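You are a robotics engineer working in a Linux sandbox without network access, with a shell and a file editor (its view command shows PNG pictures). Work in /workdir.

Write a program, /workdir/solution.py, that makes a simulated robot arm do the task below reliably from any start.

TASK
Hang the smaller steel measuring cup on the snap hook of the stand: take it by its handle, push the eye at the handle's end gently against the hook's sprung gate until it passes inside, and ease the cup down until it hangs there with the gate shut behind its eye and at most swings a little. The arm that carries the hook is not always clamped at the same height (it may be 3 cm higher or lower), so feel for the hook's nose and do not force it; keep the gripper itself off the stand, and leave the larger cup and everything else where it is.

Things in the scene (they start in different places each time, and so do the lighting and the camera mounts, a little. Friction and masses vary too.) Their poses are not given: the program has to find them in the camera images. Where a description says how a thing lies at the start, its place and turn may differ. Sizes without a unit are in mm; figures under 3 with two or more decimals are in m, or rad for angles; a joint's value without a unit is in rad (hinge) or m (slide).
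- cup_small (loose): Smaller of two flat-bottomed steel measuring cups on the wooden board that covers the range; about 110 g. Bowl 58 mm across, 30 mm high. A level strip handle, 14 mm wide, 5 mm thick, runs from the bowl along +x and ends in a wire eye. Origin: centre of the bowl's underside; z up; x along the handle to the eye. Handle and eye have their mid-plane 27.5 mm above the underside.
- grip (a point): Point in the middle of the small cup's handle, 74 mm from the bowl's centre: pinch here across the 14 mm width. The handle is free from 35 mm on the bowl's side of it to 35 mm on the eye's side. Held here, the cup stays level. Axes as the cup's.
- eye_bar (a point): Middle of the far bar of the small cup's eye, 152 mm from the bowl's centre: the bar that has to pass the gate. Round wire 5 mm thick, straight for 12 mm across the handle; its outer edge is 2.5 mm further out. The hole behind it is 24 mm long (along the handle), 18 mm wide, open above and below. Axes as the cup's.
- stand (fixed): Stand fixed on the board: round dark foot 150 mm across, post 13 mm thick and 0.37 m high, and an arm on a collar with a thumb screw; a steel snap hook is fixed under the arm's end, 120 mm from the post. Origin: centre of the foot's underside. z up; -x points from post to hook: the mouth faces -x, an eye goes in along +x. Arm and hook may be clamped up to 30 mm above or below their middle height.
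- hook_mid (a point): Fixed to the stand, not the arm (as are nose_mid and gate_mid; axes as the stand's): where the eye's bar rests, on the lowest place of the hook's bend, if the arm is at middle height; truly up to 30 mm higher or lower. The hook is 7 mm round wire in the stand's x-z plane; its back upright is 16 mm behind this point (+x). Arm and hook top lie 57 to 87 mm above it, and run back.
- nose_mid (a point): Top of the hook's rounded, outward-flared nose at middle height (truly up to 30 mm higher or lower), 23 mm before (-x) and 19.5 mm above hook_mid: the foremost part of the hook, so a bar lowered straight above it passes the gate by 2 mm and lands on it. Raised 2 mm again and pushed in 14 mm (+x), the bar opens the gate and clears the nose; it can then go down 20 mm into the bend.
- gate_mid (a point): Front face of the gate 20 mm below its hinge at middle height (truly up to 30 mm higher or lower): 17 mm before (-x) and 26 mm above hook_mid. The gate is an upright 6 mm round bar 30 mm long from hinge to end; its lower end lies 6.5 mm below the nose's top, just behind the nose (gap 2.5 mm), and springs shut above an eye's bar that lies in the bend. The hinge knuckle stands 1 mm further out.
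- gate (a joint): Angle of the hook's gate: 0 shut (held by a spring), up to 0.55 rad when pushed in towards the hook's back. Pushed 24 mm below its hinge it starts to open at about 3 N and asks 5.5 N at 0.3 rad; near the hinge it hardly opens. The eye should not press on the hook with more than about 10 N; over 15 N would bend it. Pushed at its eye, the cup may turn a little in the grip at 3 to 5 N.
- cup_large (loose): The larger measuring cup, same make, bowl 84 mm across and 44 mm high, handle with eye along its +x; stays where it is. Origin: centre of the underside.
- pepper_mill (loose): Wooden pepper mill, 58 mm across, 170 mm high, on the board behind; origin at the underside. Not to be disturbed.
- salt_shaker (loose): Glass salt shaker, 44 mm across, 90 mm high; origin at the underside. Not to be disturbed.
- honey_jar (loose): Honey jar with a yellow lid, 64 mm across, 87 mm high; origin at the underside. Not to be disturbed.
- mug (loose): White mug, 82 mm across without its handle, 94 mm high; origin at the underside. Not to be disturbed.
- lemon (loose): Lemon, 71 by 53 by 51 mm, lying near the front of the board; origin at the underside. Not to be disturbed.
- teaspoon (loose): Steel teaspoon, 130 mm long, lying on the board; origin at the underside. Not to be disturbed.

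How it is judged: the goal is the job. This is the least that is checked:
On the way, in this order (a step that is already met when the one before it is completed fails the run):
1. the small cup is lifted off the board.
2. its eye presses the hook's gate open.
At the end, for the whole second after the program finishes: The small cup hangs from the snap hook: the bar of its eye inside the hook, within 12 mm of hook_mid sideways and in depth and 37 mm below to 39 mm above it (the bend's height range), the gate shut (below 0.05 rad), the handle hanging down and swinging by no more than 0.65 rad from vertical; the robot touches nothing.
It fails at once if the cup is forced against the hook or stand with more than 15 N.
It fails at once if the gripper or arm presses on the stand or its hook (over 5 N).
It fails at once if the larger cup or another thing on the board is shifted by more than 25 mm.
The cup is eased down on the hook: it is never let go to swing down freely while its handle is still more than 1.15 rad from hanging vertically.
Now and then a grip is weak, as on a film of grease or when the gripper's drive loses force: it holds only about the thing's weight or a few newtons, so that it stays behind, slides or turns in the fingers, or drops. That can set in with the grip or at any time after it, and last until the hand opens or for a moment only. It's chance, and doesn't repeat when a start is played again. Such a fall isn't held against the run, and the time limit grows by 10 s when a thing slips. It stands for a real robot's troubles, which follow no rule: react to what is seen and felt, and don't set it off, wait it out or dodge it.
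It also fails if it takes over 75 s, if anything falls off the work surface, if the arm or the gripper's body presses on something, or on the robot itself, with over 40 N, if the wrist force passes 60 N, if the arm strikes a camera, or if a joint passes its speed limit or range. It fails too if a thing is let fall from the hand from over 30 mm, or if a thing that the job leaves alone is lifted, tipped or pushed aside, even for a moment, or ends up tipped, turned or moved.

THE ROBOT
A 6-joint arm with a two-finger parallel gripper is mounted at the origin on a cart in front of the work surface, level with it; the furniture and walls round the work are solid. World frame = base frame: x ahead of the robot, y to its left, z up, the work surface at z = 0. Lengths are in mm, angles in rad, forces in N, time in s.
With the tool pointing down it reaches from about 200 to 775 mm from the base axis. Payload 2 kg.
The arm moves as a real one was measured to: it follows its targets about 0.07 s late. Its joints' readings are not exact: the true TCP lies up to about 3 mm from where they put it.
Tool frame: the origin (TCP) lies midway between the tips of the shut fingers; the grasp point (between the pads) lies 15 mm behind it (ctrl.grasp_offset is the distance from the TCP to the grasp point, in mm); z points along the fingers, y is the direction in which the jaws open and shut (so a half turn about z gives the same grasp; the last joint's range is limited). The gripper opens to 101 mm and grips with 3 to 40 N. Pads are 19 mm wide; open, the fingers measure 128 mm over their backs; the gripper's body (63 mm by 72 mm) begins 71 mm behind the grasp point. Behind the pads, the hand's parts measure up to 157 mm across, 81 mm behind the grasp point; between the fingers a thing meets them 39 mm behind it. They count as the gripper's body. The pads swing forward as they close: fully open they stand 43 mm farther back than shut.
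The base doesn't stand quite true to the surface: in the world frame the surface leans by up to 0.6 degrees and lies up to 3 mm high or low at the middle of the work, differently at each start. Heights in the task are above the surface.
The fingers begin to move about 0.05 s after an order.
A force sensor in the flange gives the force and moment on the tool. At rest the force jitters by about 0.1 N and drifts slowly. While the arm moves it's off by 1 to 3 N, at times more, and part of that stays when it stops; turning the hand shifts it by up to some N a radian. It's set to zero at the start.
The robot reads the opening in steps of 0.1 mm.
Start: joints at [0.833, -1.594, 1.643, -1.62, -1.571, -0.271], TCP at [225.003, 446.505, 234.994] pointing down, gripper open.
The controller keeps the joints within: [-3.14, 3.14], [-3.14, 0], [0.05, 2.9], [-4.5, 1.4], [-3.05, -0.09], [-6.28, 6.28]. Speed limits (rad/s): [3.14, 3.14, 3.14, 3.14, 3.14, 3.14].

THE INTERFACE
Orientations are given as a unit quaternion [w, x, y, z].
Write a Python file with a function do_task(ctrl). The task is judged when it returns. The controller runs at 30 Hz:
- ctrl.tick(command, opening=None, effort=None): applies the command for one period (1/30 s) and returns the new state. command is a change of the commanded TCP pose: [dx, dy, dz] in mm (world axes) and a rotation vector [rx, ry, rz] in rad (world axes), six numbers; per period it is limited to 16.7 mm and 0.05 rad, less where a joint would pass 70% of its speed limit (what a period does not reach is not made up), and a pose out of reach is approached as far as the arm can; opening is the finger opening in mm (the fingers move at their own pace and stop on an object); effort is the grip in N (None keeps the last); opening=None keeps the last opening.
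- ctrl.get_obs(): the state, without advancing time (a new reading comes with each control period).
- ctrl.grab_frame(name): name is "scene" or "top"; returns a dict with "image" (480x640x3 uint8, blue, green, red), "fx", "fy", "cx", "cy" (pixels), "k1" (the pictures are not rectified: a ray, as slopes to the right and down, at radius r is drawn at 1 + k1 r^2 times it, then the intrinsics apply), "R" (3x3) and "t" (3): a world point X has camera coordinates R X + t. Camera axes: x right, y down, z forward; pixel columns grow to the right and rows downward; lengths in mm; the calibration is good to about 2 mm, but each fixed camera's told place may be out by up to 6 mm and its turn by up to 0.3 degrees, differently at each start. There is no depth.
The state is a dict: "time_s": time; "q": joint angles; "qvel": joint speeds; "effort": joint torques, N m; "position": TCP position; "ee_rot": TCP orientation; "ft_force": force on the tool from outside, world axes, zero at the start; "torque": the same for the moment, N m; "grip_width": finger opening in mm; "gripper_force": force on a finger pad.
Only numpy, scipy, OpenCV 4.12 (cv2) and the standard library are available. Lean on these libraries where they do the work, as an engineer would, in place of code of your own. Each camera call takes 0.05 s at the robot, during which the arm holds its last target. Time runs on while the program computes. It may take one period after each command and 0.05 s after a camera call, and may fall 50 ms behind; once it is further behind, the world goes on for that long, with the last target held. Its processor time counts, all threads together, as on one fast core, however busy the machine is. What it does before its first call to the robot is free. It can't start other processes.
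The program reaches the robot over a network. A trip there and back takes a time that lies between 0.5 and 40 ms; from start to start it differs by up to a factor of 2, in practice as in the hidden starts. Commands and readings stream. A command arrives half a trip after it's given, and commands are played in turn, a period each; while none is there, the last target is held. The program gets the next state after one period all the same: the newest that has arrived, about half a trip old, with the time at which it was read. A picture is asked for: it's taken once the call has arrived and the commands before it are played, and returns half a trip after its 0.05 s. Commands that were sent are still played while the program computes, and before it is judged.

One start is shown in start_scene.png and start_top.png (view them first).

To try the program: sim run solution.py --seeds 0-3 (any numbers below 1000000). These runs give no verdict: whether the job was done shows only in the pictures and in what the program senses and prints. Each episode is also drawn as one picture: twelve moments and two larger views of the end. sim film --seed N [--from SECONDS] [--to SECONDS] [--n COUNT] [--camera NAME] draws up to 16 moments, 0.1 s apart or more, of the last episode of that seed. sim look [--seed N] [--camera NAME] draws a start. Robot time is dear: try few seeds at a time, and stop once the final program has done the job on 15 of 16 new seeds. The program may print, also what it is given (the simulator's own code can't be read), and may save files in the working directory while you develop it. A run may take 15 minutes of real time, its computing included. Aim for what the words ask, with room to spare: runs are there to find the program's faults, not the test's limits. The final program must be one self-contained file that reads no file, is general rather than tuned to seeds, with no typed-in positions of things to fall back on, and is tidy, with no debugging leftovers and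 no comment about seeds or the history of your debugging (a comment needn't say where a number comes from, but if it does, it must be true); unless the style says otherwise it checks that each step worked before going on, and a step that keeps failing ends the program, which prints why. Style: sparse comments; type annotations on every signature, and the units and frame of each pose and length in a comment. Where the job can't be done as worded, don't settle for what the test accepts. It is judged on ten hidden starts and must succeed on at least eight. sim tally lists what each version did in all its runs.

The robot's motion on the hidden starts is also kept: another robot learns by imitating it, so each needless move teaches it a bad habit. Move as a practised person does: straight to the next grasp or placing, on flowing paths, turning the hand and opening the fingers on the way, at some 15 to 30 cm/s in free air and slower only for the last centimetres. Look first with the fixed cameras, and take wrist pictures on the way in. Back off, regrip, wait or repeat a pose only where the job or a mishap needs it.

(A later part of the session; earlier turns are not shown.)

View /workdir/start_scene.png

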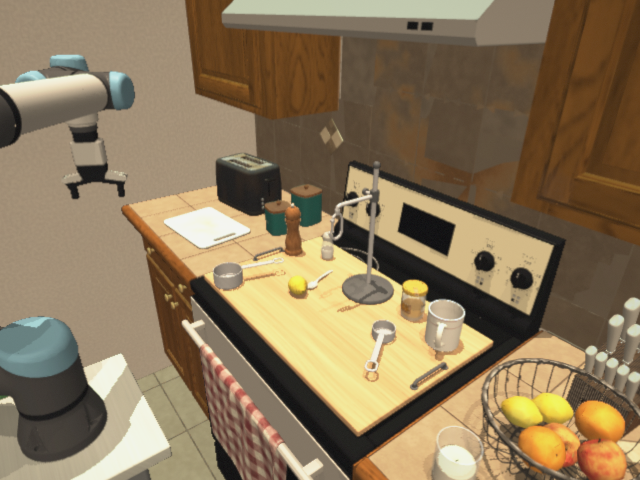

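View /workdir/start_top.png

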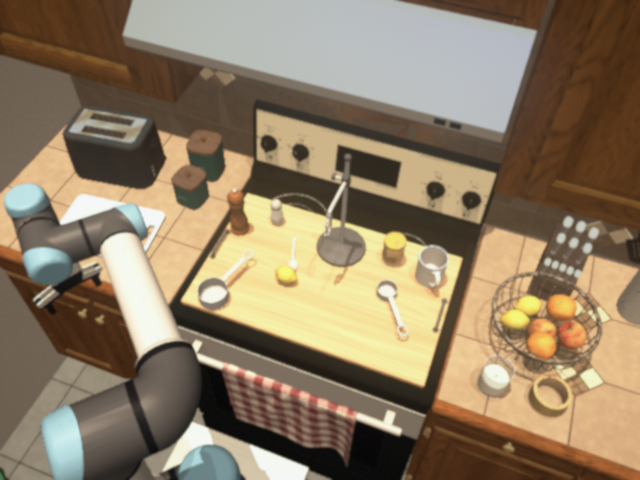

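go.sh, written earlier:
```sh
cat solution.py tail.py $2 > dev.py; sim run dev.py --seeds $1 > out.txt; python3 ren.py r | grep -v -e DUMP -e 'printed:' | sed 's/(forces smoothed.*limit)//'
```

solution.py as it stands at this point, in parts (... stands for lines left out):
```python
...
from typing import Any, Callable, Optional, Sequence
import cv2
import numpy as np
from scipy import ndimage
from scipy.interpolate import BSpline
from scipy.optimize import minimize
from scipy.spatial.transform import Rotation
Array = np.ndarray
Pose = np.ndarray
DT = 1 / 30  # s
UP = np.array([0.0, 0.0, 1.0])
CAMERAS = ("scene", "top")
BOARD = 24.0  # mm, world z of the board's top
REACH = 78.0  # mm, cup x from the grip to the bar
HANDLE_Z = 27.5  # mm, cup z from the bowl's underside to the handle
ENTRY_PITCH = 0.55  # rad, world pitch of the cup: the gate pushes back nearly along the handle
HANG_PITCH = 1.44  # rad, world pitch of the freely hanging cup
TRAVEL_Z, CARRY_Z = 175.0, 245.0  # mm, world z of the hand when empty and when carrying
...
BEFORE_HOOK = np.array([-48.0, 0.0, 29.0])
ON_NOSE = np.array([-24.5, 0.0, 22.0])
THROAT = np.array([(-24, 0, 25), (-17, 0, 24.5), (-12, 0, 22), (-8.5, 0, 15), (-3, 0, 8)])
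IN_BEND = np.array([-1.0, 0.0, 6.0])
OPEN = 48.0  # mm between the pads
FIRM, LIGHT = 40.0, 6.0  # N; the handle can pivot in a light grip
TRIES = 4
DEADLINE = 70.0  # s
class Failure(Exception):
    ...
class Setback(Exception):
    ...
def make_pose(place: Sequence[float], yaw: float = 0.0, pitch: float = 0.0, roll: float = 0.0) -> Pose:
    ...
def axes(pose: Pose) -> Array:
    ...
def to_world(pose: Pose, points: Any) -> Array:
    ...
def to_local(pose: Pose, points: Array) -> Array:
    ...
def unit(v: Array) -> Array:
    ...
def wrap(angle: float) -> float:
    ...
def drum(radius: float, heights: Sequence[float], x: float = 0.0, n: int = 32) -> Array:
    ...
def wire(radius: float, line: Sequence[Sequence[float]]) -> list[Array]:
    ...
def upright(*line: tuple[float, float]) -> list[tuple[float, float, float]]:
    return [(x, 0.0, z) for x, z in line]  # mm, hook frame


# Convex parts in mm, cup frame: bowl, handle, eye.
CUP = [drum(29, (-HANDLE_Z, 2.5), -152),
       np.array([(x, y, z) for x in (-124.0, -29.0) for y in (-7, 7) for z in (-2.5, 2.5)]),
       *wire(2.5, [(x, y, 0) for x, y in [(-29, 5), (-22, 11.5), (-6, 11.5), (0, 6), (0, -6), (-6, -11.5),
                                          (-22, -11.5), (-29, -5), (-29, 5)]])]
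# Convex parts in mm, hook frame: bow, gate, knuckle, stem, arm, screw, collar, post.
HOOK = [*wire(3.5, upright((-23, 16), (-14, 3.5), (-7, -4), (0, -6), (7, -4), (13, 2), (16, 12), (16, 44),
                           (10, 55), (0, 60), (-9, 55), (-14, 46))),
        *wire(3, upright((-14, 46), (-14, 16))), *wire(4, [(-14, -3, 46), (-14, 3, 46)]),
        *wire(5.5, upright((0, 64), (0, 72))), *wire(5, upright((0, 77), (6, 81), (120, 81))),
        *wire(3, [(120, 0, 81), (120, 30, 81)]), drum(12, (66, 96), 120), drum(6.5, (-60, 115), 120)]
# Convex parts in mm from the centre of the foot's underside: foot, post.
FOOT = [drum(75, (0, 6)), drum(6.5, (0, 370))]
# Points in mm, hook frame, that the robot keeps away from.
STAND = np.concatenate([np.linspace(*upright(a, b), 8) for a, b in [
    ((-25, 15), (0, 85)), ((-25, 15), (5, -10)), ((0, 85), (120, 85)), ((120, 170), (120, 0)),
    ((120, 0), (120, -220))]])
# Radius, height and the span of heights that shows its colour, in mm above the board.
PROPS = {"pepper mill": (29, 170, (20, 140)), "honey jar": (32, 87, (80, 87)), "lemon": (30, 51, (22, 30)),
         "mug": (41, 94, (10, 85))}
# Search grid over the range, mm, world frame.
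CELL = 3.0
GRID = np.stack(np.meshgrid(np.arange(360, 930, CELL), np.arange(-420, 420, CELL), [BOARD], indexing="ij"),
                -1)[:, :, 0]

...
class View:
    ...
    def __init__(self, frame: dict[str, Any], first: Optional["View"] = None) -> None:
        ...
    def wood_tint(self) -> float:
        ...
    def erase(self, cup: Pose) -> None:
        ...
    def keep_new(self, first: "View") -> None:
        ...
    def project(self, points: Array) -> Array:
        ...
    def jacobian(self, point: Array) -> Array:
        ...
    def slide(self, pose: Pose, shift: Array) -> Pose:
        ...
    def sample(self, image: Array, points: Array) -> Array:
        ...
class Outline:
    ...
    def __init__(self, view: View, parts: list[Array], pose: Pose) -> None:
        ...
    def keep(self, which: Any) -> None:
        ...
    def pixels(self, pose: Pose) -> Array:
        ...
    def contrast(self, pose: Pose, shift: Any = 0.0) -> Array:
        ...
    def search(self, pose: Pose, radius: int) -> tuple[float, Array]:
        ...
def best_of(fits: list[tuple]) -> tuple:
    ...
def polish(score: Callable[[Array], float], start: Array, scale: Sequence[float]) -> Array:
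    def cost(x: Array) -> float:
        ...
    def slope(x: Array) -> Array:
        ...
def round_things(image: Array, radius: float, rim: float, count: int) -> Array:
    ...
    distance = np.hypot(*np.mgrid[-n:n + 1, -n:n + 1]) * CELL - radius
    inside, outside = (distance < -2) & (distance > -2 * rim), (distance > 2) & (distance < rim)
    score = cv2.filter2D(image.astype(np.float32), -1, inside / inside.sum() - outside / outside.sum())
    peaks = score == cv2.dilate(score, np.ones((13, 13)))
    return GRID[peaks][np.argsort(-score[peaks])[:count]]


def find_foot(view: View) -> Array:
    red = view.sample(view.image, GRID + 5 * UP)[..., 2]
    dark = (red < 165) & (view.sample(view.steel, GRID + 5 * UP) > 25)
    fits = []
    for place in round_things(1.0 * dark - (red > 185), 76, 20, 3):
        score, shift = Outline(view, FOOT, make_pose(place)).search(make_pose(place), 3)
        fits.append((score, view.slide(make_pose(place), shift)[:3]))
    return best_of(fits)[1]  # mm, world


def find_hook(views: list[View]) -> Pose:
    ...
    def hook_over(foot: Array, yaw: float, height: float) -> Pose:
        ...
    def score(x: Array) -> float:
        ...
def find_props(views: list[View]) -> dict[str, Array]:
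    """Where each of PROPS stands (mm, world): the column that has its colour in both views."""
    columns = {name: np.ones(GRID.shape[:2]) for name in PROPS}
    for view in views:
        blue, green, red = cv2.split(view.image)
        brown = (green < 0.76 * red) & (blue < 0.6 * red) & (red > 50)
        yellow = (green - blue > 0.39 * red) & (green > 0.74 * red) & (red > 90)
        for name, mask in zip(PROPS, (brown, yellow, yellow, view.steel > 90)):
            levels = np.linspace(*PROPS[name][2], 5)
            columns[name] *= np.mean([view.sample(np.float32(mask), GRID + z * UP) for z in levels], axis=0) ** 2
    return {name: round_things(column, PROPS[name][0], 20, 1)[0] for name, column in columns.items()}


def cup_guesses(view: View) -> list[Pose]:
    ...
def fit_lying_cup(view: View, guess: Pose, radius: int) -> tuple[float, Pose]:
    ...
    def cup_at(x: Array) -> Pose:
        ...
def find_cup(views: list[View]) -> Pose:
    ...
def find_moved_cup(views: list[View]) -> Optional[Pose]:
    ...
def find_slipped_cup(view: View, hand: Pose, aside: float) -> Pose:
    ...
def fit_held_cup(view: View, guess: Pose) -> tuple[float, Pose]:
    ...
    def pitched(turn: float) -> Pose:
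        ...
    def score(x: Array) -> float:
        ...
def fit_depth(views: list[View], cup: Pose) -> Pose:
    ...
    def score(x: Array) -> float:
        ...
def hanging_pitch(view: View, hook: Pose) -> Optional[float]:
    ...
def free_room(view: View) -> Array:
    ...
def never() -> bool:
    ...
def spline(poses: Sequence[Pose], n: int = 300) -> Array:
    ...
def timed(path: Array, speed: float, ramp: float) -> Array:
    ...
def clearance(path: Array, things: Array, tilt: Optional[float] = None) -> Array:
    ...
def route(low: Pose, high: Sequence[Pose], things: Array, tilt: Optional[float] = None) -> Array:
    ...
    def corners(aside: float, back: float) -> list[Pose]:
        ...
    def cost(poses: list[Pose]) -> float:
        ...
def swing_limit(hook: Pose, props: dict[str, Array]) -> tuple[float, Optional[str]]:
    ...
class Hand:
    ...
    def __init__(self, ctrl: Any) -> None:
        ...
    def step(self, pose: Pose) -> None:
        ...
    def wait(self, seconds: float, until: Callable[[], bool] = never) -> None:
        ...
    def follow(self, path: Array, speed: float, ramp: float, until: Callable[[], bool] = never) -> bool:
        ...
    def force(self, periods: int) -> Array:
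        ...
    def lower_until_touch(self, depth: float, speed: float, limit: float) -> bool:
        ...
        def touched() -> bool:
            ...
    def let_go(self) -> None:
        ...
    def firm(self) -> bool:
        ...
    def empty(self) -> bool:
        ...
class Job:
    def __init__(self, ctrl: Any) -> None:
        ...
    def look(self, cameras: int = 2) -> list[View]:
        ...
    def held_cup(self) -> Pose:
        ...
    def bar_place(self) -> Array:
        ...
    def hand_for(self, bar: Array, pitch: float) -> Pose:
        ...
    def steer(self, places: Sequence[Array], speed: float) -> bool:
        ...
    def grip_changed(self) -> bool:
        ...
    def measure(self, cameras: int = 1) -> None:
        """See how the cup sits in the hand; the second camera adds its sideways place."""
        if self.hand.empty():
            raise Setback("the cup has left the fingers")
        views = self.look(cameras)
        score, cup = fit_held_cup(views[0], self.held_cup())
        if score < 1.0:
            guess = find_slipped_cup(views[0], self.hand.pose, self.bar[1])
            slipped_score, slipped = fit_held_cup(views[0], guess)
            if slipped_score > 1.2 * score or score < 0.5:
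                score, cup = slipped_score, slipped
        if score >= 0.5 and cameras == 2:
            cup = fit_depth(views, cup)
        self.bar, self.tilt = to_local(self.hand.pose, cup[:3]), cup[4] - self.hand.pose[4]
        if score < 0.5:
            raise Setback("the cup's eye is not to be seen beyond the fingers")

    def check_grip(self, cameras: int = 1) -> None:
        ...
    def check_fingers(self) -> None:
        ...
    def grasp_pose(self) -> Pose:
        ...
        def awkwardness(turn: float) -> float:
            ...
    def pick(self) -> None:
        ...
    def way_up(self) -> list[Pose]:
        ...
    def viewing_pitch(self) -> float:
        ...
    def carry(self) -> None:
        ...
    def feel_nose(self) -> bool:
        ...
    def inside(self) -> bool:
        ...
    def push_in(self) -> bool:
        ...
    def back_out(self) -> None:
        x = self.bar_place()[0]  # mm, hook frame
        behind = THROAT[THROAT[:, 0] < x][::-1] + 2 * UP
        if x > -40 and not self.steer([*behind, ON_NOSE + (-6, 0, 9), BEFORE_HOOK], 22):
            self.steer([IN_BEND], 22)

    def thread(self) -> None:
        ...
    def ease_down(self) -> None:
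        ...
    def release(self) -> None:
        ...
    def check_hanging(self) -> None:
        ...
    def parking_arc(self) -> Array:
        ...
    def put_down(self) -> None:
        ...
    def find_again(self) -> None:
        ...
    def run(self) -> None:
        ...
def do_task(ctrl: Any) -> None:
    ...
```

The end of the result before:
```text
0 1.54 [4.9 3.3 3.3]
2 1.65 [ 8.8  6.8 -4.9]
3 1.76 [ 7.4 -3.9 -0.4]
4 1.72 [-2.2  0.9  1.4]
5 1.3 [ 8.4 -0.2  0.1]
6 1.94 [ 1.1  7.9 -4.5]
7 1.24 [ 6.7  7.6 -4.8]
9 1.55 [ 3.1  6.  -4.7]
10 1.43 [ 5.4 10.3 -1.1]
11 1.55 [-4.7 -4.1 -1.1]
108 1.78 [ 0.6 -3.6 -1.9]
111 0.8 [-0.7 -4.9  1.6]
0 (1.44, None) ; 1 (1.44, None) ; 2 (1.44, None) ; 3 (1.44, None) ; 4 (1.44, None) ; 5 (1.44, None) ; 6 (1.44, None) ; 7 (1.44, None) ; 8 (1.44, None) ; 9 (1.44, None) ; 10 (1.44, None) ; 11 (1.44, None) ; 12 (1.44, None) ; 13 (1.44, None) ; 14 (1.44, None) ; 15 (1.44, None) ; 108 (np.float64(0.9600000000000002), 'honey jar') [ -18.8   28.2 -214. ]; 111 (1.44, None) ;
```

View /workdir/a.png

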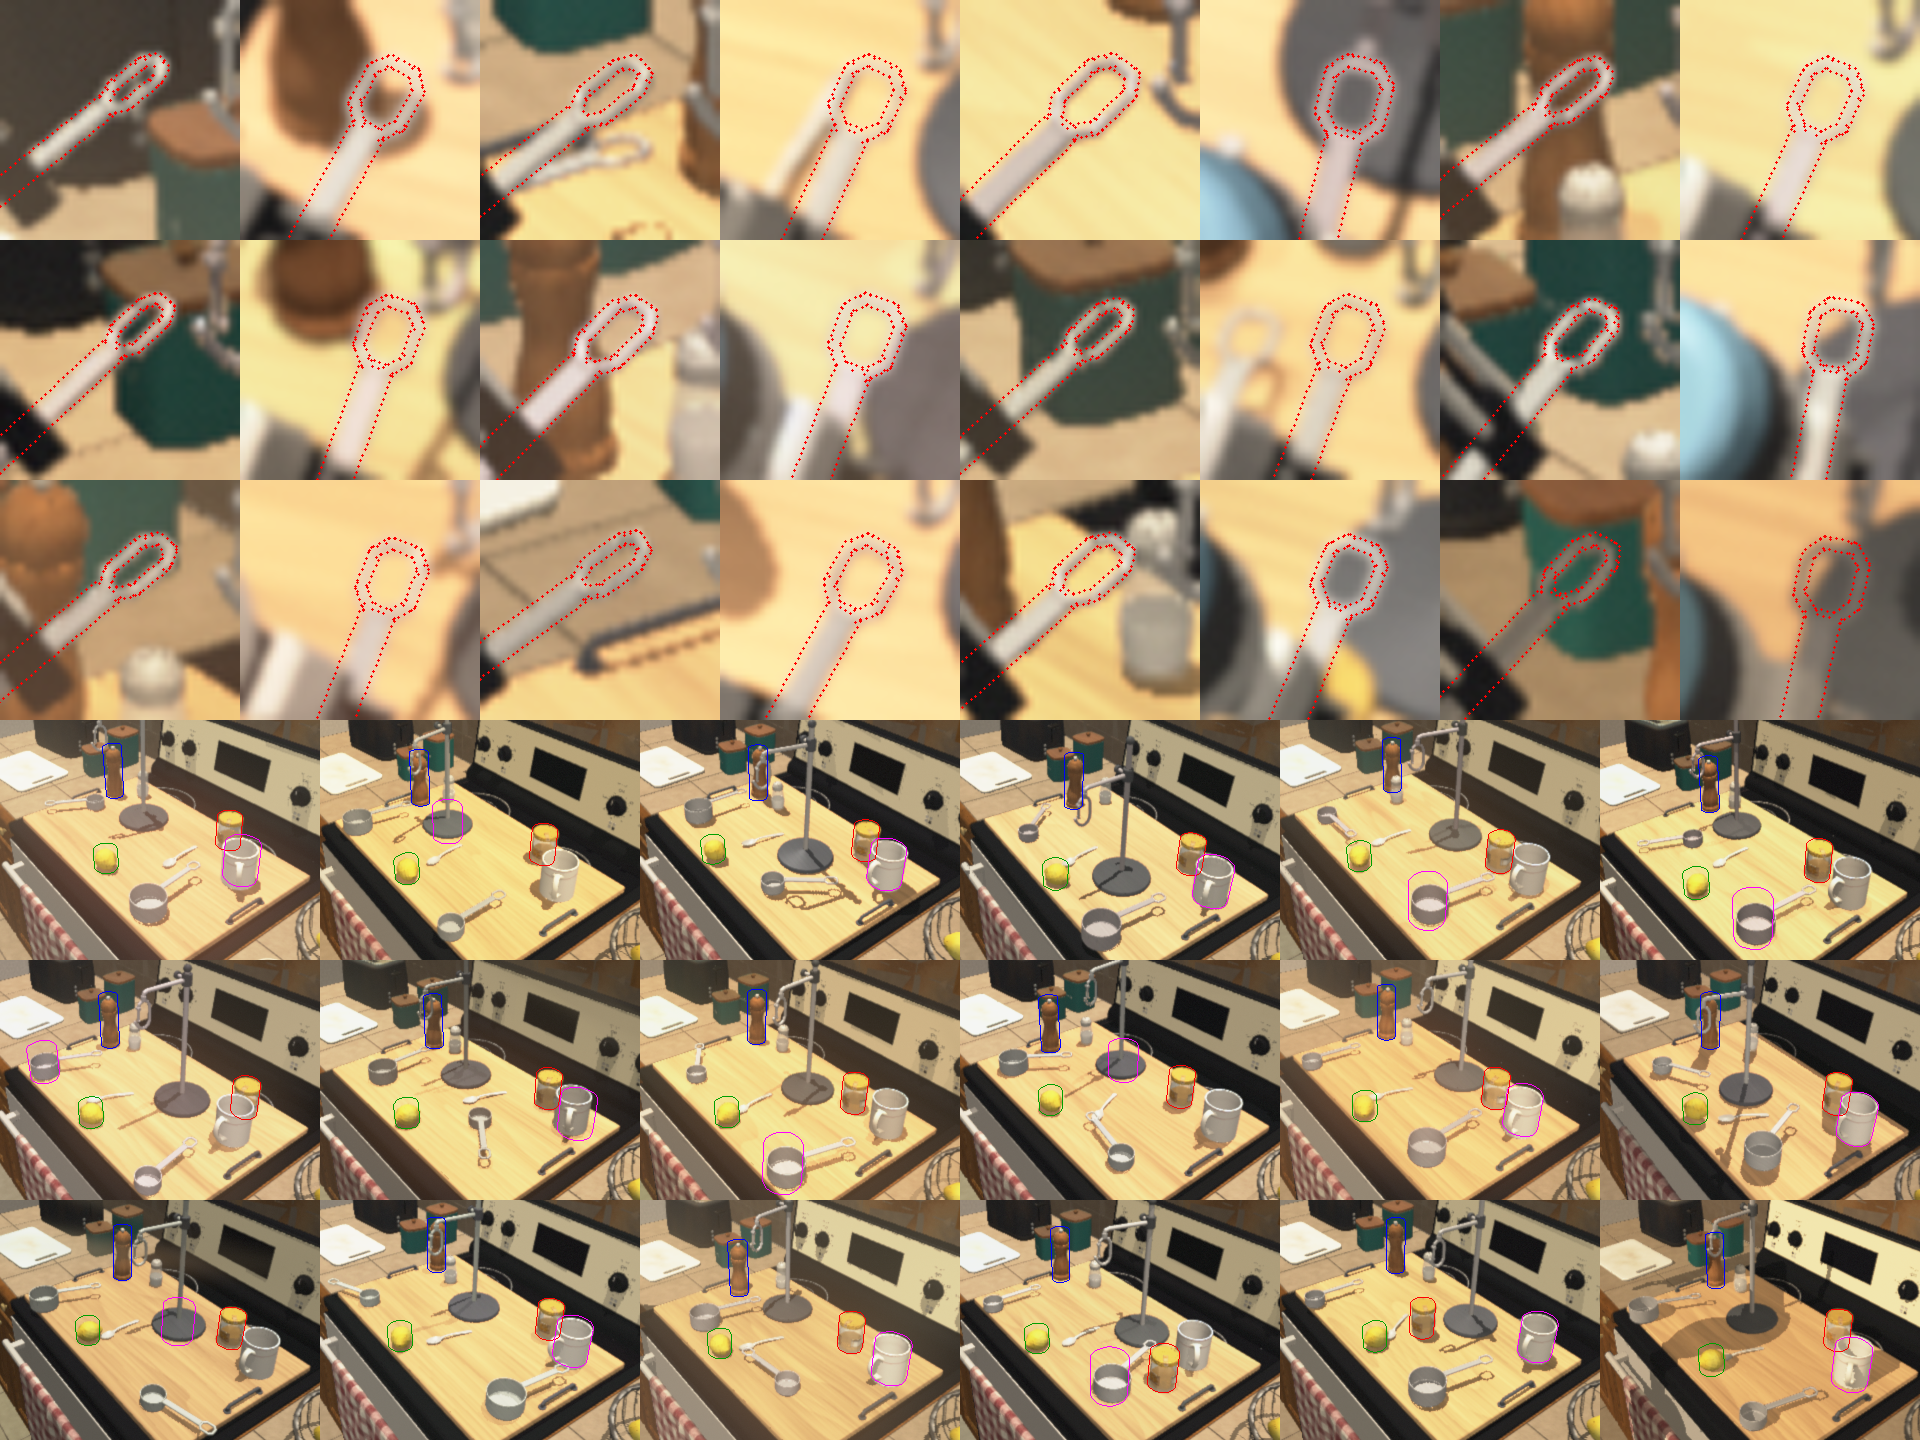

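```bash
cd /workdir; python3 - <<'E'
s=open('solution.py').read()
def rep(a,b,n=1):
    global s
    assert s.count(a)==n,(a,s.count(a))
    s=s.replace(a,b)
rep('''    fits = []
    for place in round_things(1.0 * dark - (red > 185), 76, 20, 3):
        score, shift = Outline(view, FOOT, make_pose(place)).search(make_pose(place), 3)
        fits.append((score, view.slide(make_pose(place), shift)[:3]))
    return best_of(fits)[1]  # mm, world
''','''    return best_place(view, FOOT, round_things(1.0 * dark - (red > 185), 76, 20, 3), 3)  # mm, world
''')
rep('''def find_foot(''','''def best_place(view: View, parts: list[Array], places: Array, radius: int) -> Array:
    """Where a round model fits best within radius (px) of one of the places (mm, world)."""
    fits = []
    for pose in map(make_pose, places):
        score, shift = Outline(view, parts, pose).search(pose, radius)
        fits.append((score, view.slide(pose, shift)[:3]))
    return best_of(fits)[1]


def find_foot(''')
rep('''    return {name: round_things(column, PROPS[name][0], 20, 1)[0] for name, column in columns.items()}
''','''    places = {name: round_things(column, PROPS[name][0], 20, 5) for name, column in columns.items()}
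    mug = best_place(views[0], [drum(41, (0, 94))], places["mug"], 8)
    return {name: likely[0] for name, likely in places.items()} | {"mug": mug}
''')
rep('"lemon": (30, 51,','"lemon": (27, 47,')
rep("# Radius, height and the span of heights that shows its colour, in mm above the board.","# Loose things as cylinders, mm: radius, height, and the heights above the board that show their colour.")
rep("ON_NOSE + (-6, 0, 9), BEFORE_HOOK], 22)","ON_NOSE + (-6, 0, 9), BEFORE_HOOK - (12, 0, 0)], 22)")
open('solution.py','w').write(s)
E
python3 t8.py | tail -1; python3 -c "
import cv2; cv2.imwrite('b.png',cv2.imread('a.png')[720:])"; sh go.sh 108; sh go.sh 111; sim tally | tail -2; cp $(ls -t pics/film_*_108.png|head -1) a.png
```

View /workdir/b.png

View /workdir/a.png

```text
0 (1.44, None) ; 1 (1.44, None) ; 2 (1.44, None) ; 3 (1.44, None) ; 4 (1.44, None) ; 5 (1.44, None) ; 6 (1.44, None) ; 7 (1.44, None) ; 8 (1.44, None) ; 9 (1.44, None) ; 10 (1.44, None) ; 11 (1.44, None) ; 12 (1.44, None) ; 13 (1.44, None) ; 14 (1.44, None) ; 15 (1.44, None) ; 108 (np.float64(0.9600000000000002), 'honey jar') [ -18.8   28.2 -214. ]; 111 (1.44, None) ; seed 108: ran (14.34 s, 0.4 s of it while the program computed)
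  peaks : {'wrist_N': 6.06, 'joint_speed': 0.54}
    fit_held_cup 1.78 [ 3.33 -0.27 -4.16 -0.02]
    fit_depth [-0.95 -3.48  3.14]
    nose True -0.2 hook [643.53 -80.65 238.    -0.08]
    fit_held_cup 1.08 [-0.71  0.06  0.57  0.01]
    hanging_pitch 1.57
    hanging_pitch 1.64
    The cup hangs on the hook.
    The honey jar stands where the bowl would hang, so the cup may rest against it.
seed 108 drawn, picture: /workdir/pics/film_62_108.png
1 run

seed 111: ran (15.73 s, 0.58 s of it while the program computed)
  peaks : {'wrist_N': 4.38, 'joint_speed': 0.54}
    fit_held_cup 0.81 [ 2.74  0.2  -0.96 -0.  ]
    fit_held_cup 0.79 [2.62 0.19 2.55 0.04]
    fit_depth [-1.51 -4.84  4.13]
    nose True -0.2 hook [580.51  43.08 272.     0.07]
    fit_held_cup 0.90 [-2.61 -0.19 -0.93 -0.01]
    fit_held_cup 0.90 [-3.24 -0.23  4.32  0.03]
    hanging_pitch 1.43
    hanging_pitch 1.43
    The cup hangs on the hook.
seed 111 drawn, picture: /workdir/pics/film_63_111.png
1 run

version 11, dev.py: 2 runs, on seeds 108,111; peak wrist force 6 N, highest fall 0 mm, largest shift of a thing to be left alone 3 mm
The program as it stands hasn't run.
```

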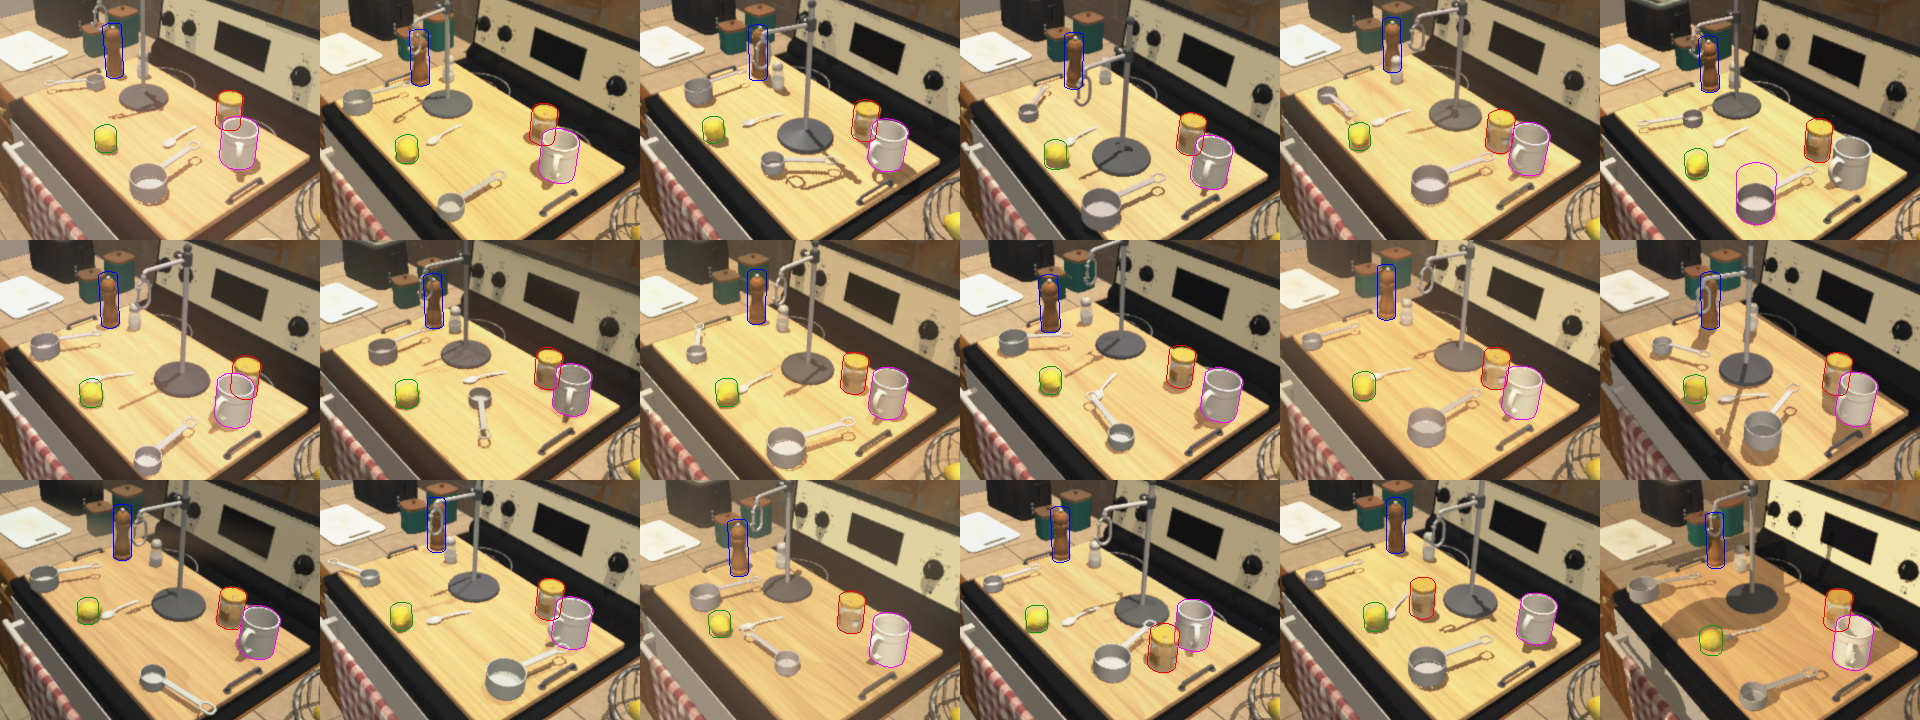

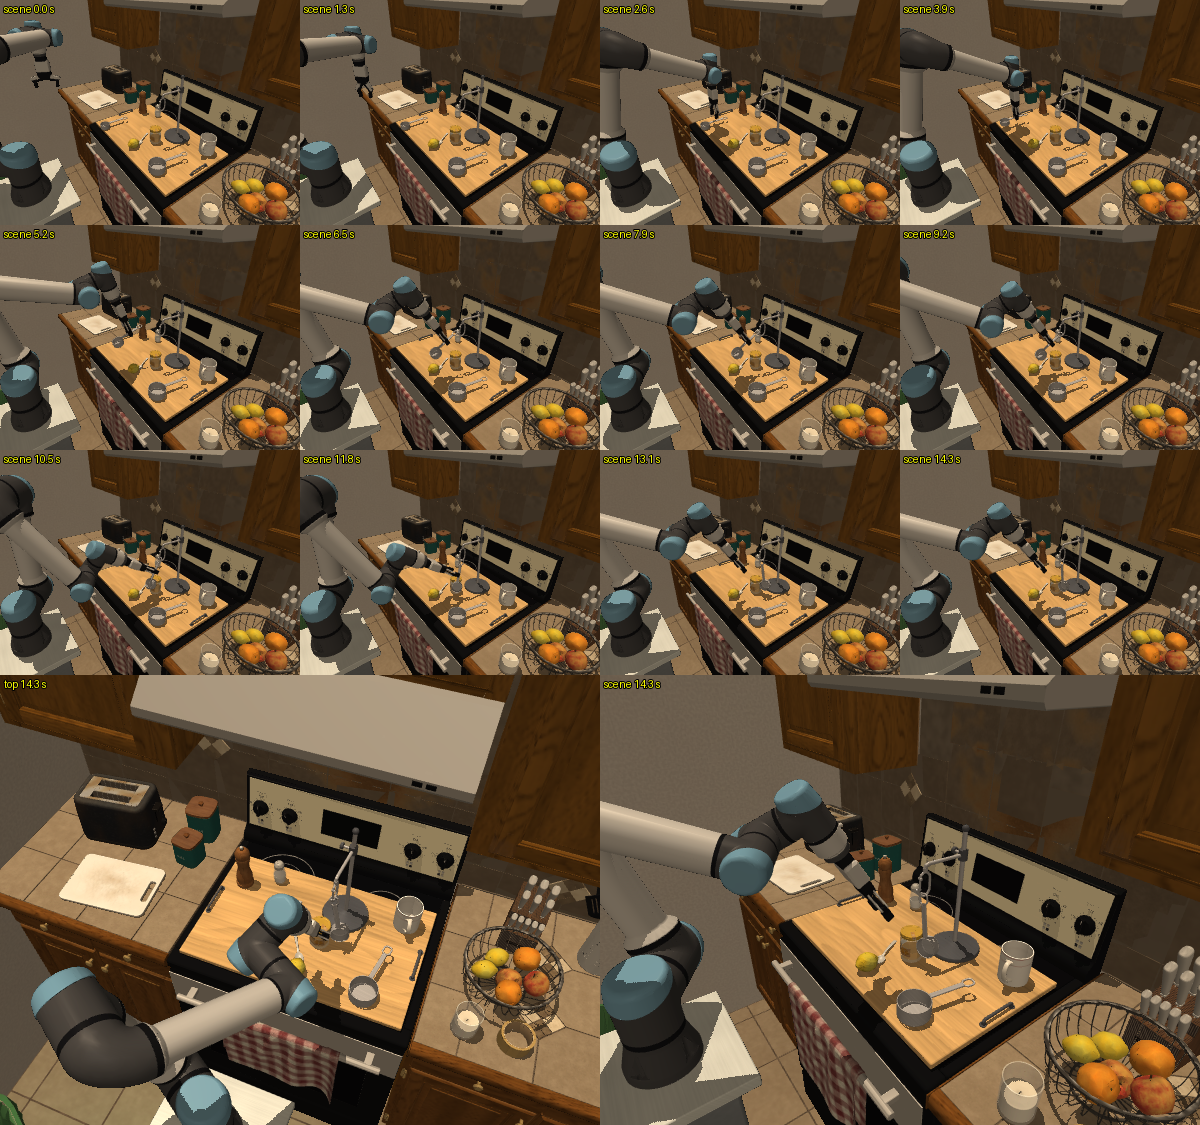

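```bash
cd /workdir; sed -i 's/score < 0.5:\(.*\)$/score < FAINT:\1/; s/score >= 0.5 and/score >= FAINT and/; s/^TRIES = 4/FAINT = 0.4  # least outline score at which the held eye counts as seen\nTRIES = 4/' solution.py; grep -n FAINT solution.py; python3 -m pyflakes solution.py; awk 'length>120' solution.py
python3 - <<'E'
import ast
for n in ast.walk(ast.parse(open('solution.py').read())):
    if isinstance(n,ast.FunctionDef) and (n.returns is None or any(a.annotation is None and a.arg!='self' for a in n.args.args)): print('unannotated',n.name)
E
sh go.sh 6-7 fault.py;  sim run solution.py --seeds 200-207 | sed 's/(forces smoothed.*limit)//' | grep -v -e printed: -e drawn; sim tally | tail -2
```

```text
39:FAINT = 0.4  # least outline score at which the held eye counts as seen
613:            if slipped_score > 1.2 * score or score < FAINT:
615:        if score >= FAINT and cameras == 2:
618:        if score < FAINT:
seed 6: ran (26.67 s, 0.84 s of it while the program computed)
  peaks : {'wrist_N': 6.77, 'joint_speed': 0.51}
    fit_held_cup 1.93 [-7.37  0.5   2.63  0.08]
    fit_depth [ 0.91  6.94 -5.82]
    nose False 0.0 hook [603.3  -78.76 284.    -0.07]
    fit_held_cup 0.35 [-11.75   0.8   12.16   0.  ]
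    fit_held_cup 1.44 [ 7.27 -0.5  -5.41  0.05]
    fit_depth [ 0.69 -1.61  1.07]
    Try 1: the cup has slipped in the fingers
    find_moved_cup [ 663.13 -181.91   51.5    -0.07    0.      0.  ]
    fit_held_cup 1.94 [-4.76  0.32  0.02  0.02]
    fit_depth [ 1.48  8.02 -6.69]
    nose True -1.2 hook [603.3  -78.76 284.    -0.07]
    fit_held_cup 1.45 [-0.42  0.03  0.86  0.  ]
    hanging_pitch 1.36
    hanging_pitch 1.5
    The cup hangs on the hook.
seed 7: ran (29.92 s, 1.02 s of it while the program computed)
  peaks : {'wrist_N': 6.83, 'joint_speed': 0.52}
    fit_held_cup 1.26 [ 4.97 -0.72 -0.11  0.01]
    fit_depth [ 1.23  9.28 -5.85]
    nose True 0.1 hook [618.44  76.81 240.    -0.14]
    fit_held_cup -0.00 [ 18.49  -2.67 -25.28   0.17]
    fit_held_cup 0.70 [  8.88  -1.28 -10.91  -0.06]
    fit_held_cup 0.68 [ 0.17 -0.02 -0.25  0.  ]
    fit_held_cup 0.70 [  8.88  -1.28 -10.81  -0.06]
    fit_depth [ 0.13 -0.39  0.22]
    Try 1: the cup has slipped in the fingers
    find_moved_cup None
    find_moved_cup [ 649.   -128.98   51.5     6.15    0.      0.  ]
    fit_held_cup 1.21 [-2.51  0.36  3.41  0.11]
    fit_depth [ 0.5   8.14 -5.15]
    nose True -0.5 hook [618.44  76.81 240.    -0.14]
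    fit_held_cup 1.21 [ 0.74 -0.11  0.49 -0.  ]
    hanging_pitch 1.43
    hanging_pitch 1.5
    The cup hangs on the hook.
seed 6 drawn, picture: /workdir/pics/film_65_6.png
seed 7 drawn, picture: /workdir/pics/film_65_7.png
2 run

seed 200: ran (17.1 s, 0.42 s of it while the program computed)
  peaks : {'wrist_N': 5.71, 'joint_speed': 0.52}
    The cup hangs on the hook.
seed 201: ran (15.44 s, 0.4 s of it while the program computed)
  peaks : {'wrist_N': 5.92, 'joint_speed': 0.55}
    The cup hangs on the hook.
seed 202: ran (16.61 s, 0.47 s of it while the program computed)
  peaks : {'wrist_N': 4.24, 'joint_speed': 0.59}
    The cup hangs on the hook.
    The lemon stands where the bowl would hang, so the cup may rest against it.
seed 203: ran (18.55 s, 0.51 s of it while the program computed)
  peaks : {'wrist_N': 6.1, 'joint_speed': 0.5}
    Try 1: the fingers have no firm hold of the handle
    The cup hangs on the hook.
seed 204: ran (15.85 s, 0.41 s of it while the program computed)
  peaks : {'wrist_N': 4.85, 'joint_speed': 0.56}
    The cup hangs on the hook.
seed 205: ran (19.02 s, 0.5 s of it while the program computed)
  peaks : {'wrist_N': 5.2, 'joint_speed': 0.48}
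    Try 1: the fingers have no firm hold of the handle
    The cup hangs on the hook.
seed 206: ran (14.02 s, 0.42 s of it while the program computed)
  peaks : {'wrist_N': 5.27, 'joint_speed': 0.51}
    The cup hangs on the hook.
seed 207: ran (16.54 s, 0.33 s of it while the program computed)
  peaks : {'wrist_N': 6.32, 'joint_speed': 0.52}
    The cup hangs on the hook.
8 run
version 12, dev.py: 2 runs, on seeds 6-7; peak wrist force 7 N, highest fall 2 mm, largest shift of a thing to be left alone 1 mm
version 13, solution.py as it stands: 8 runs, on seeds 200-207; peak wrist force 6 N, highest fall 0 mm, largest shift of a thing to be left alone 3 mm
```

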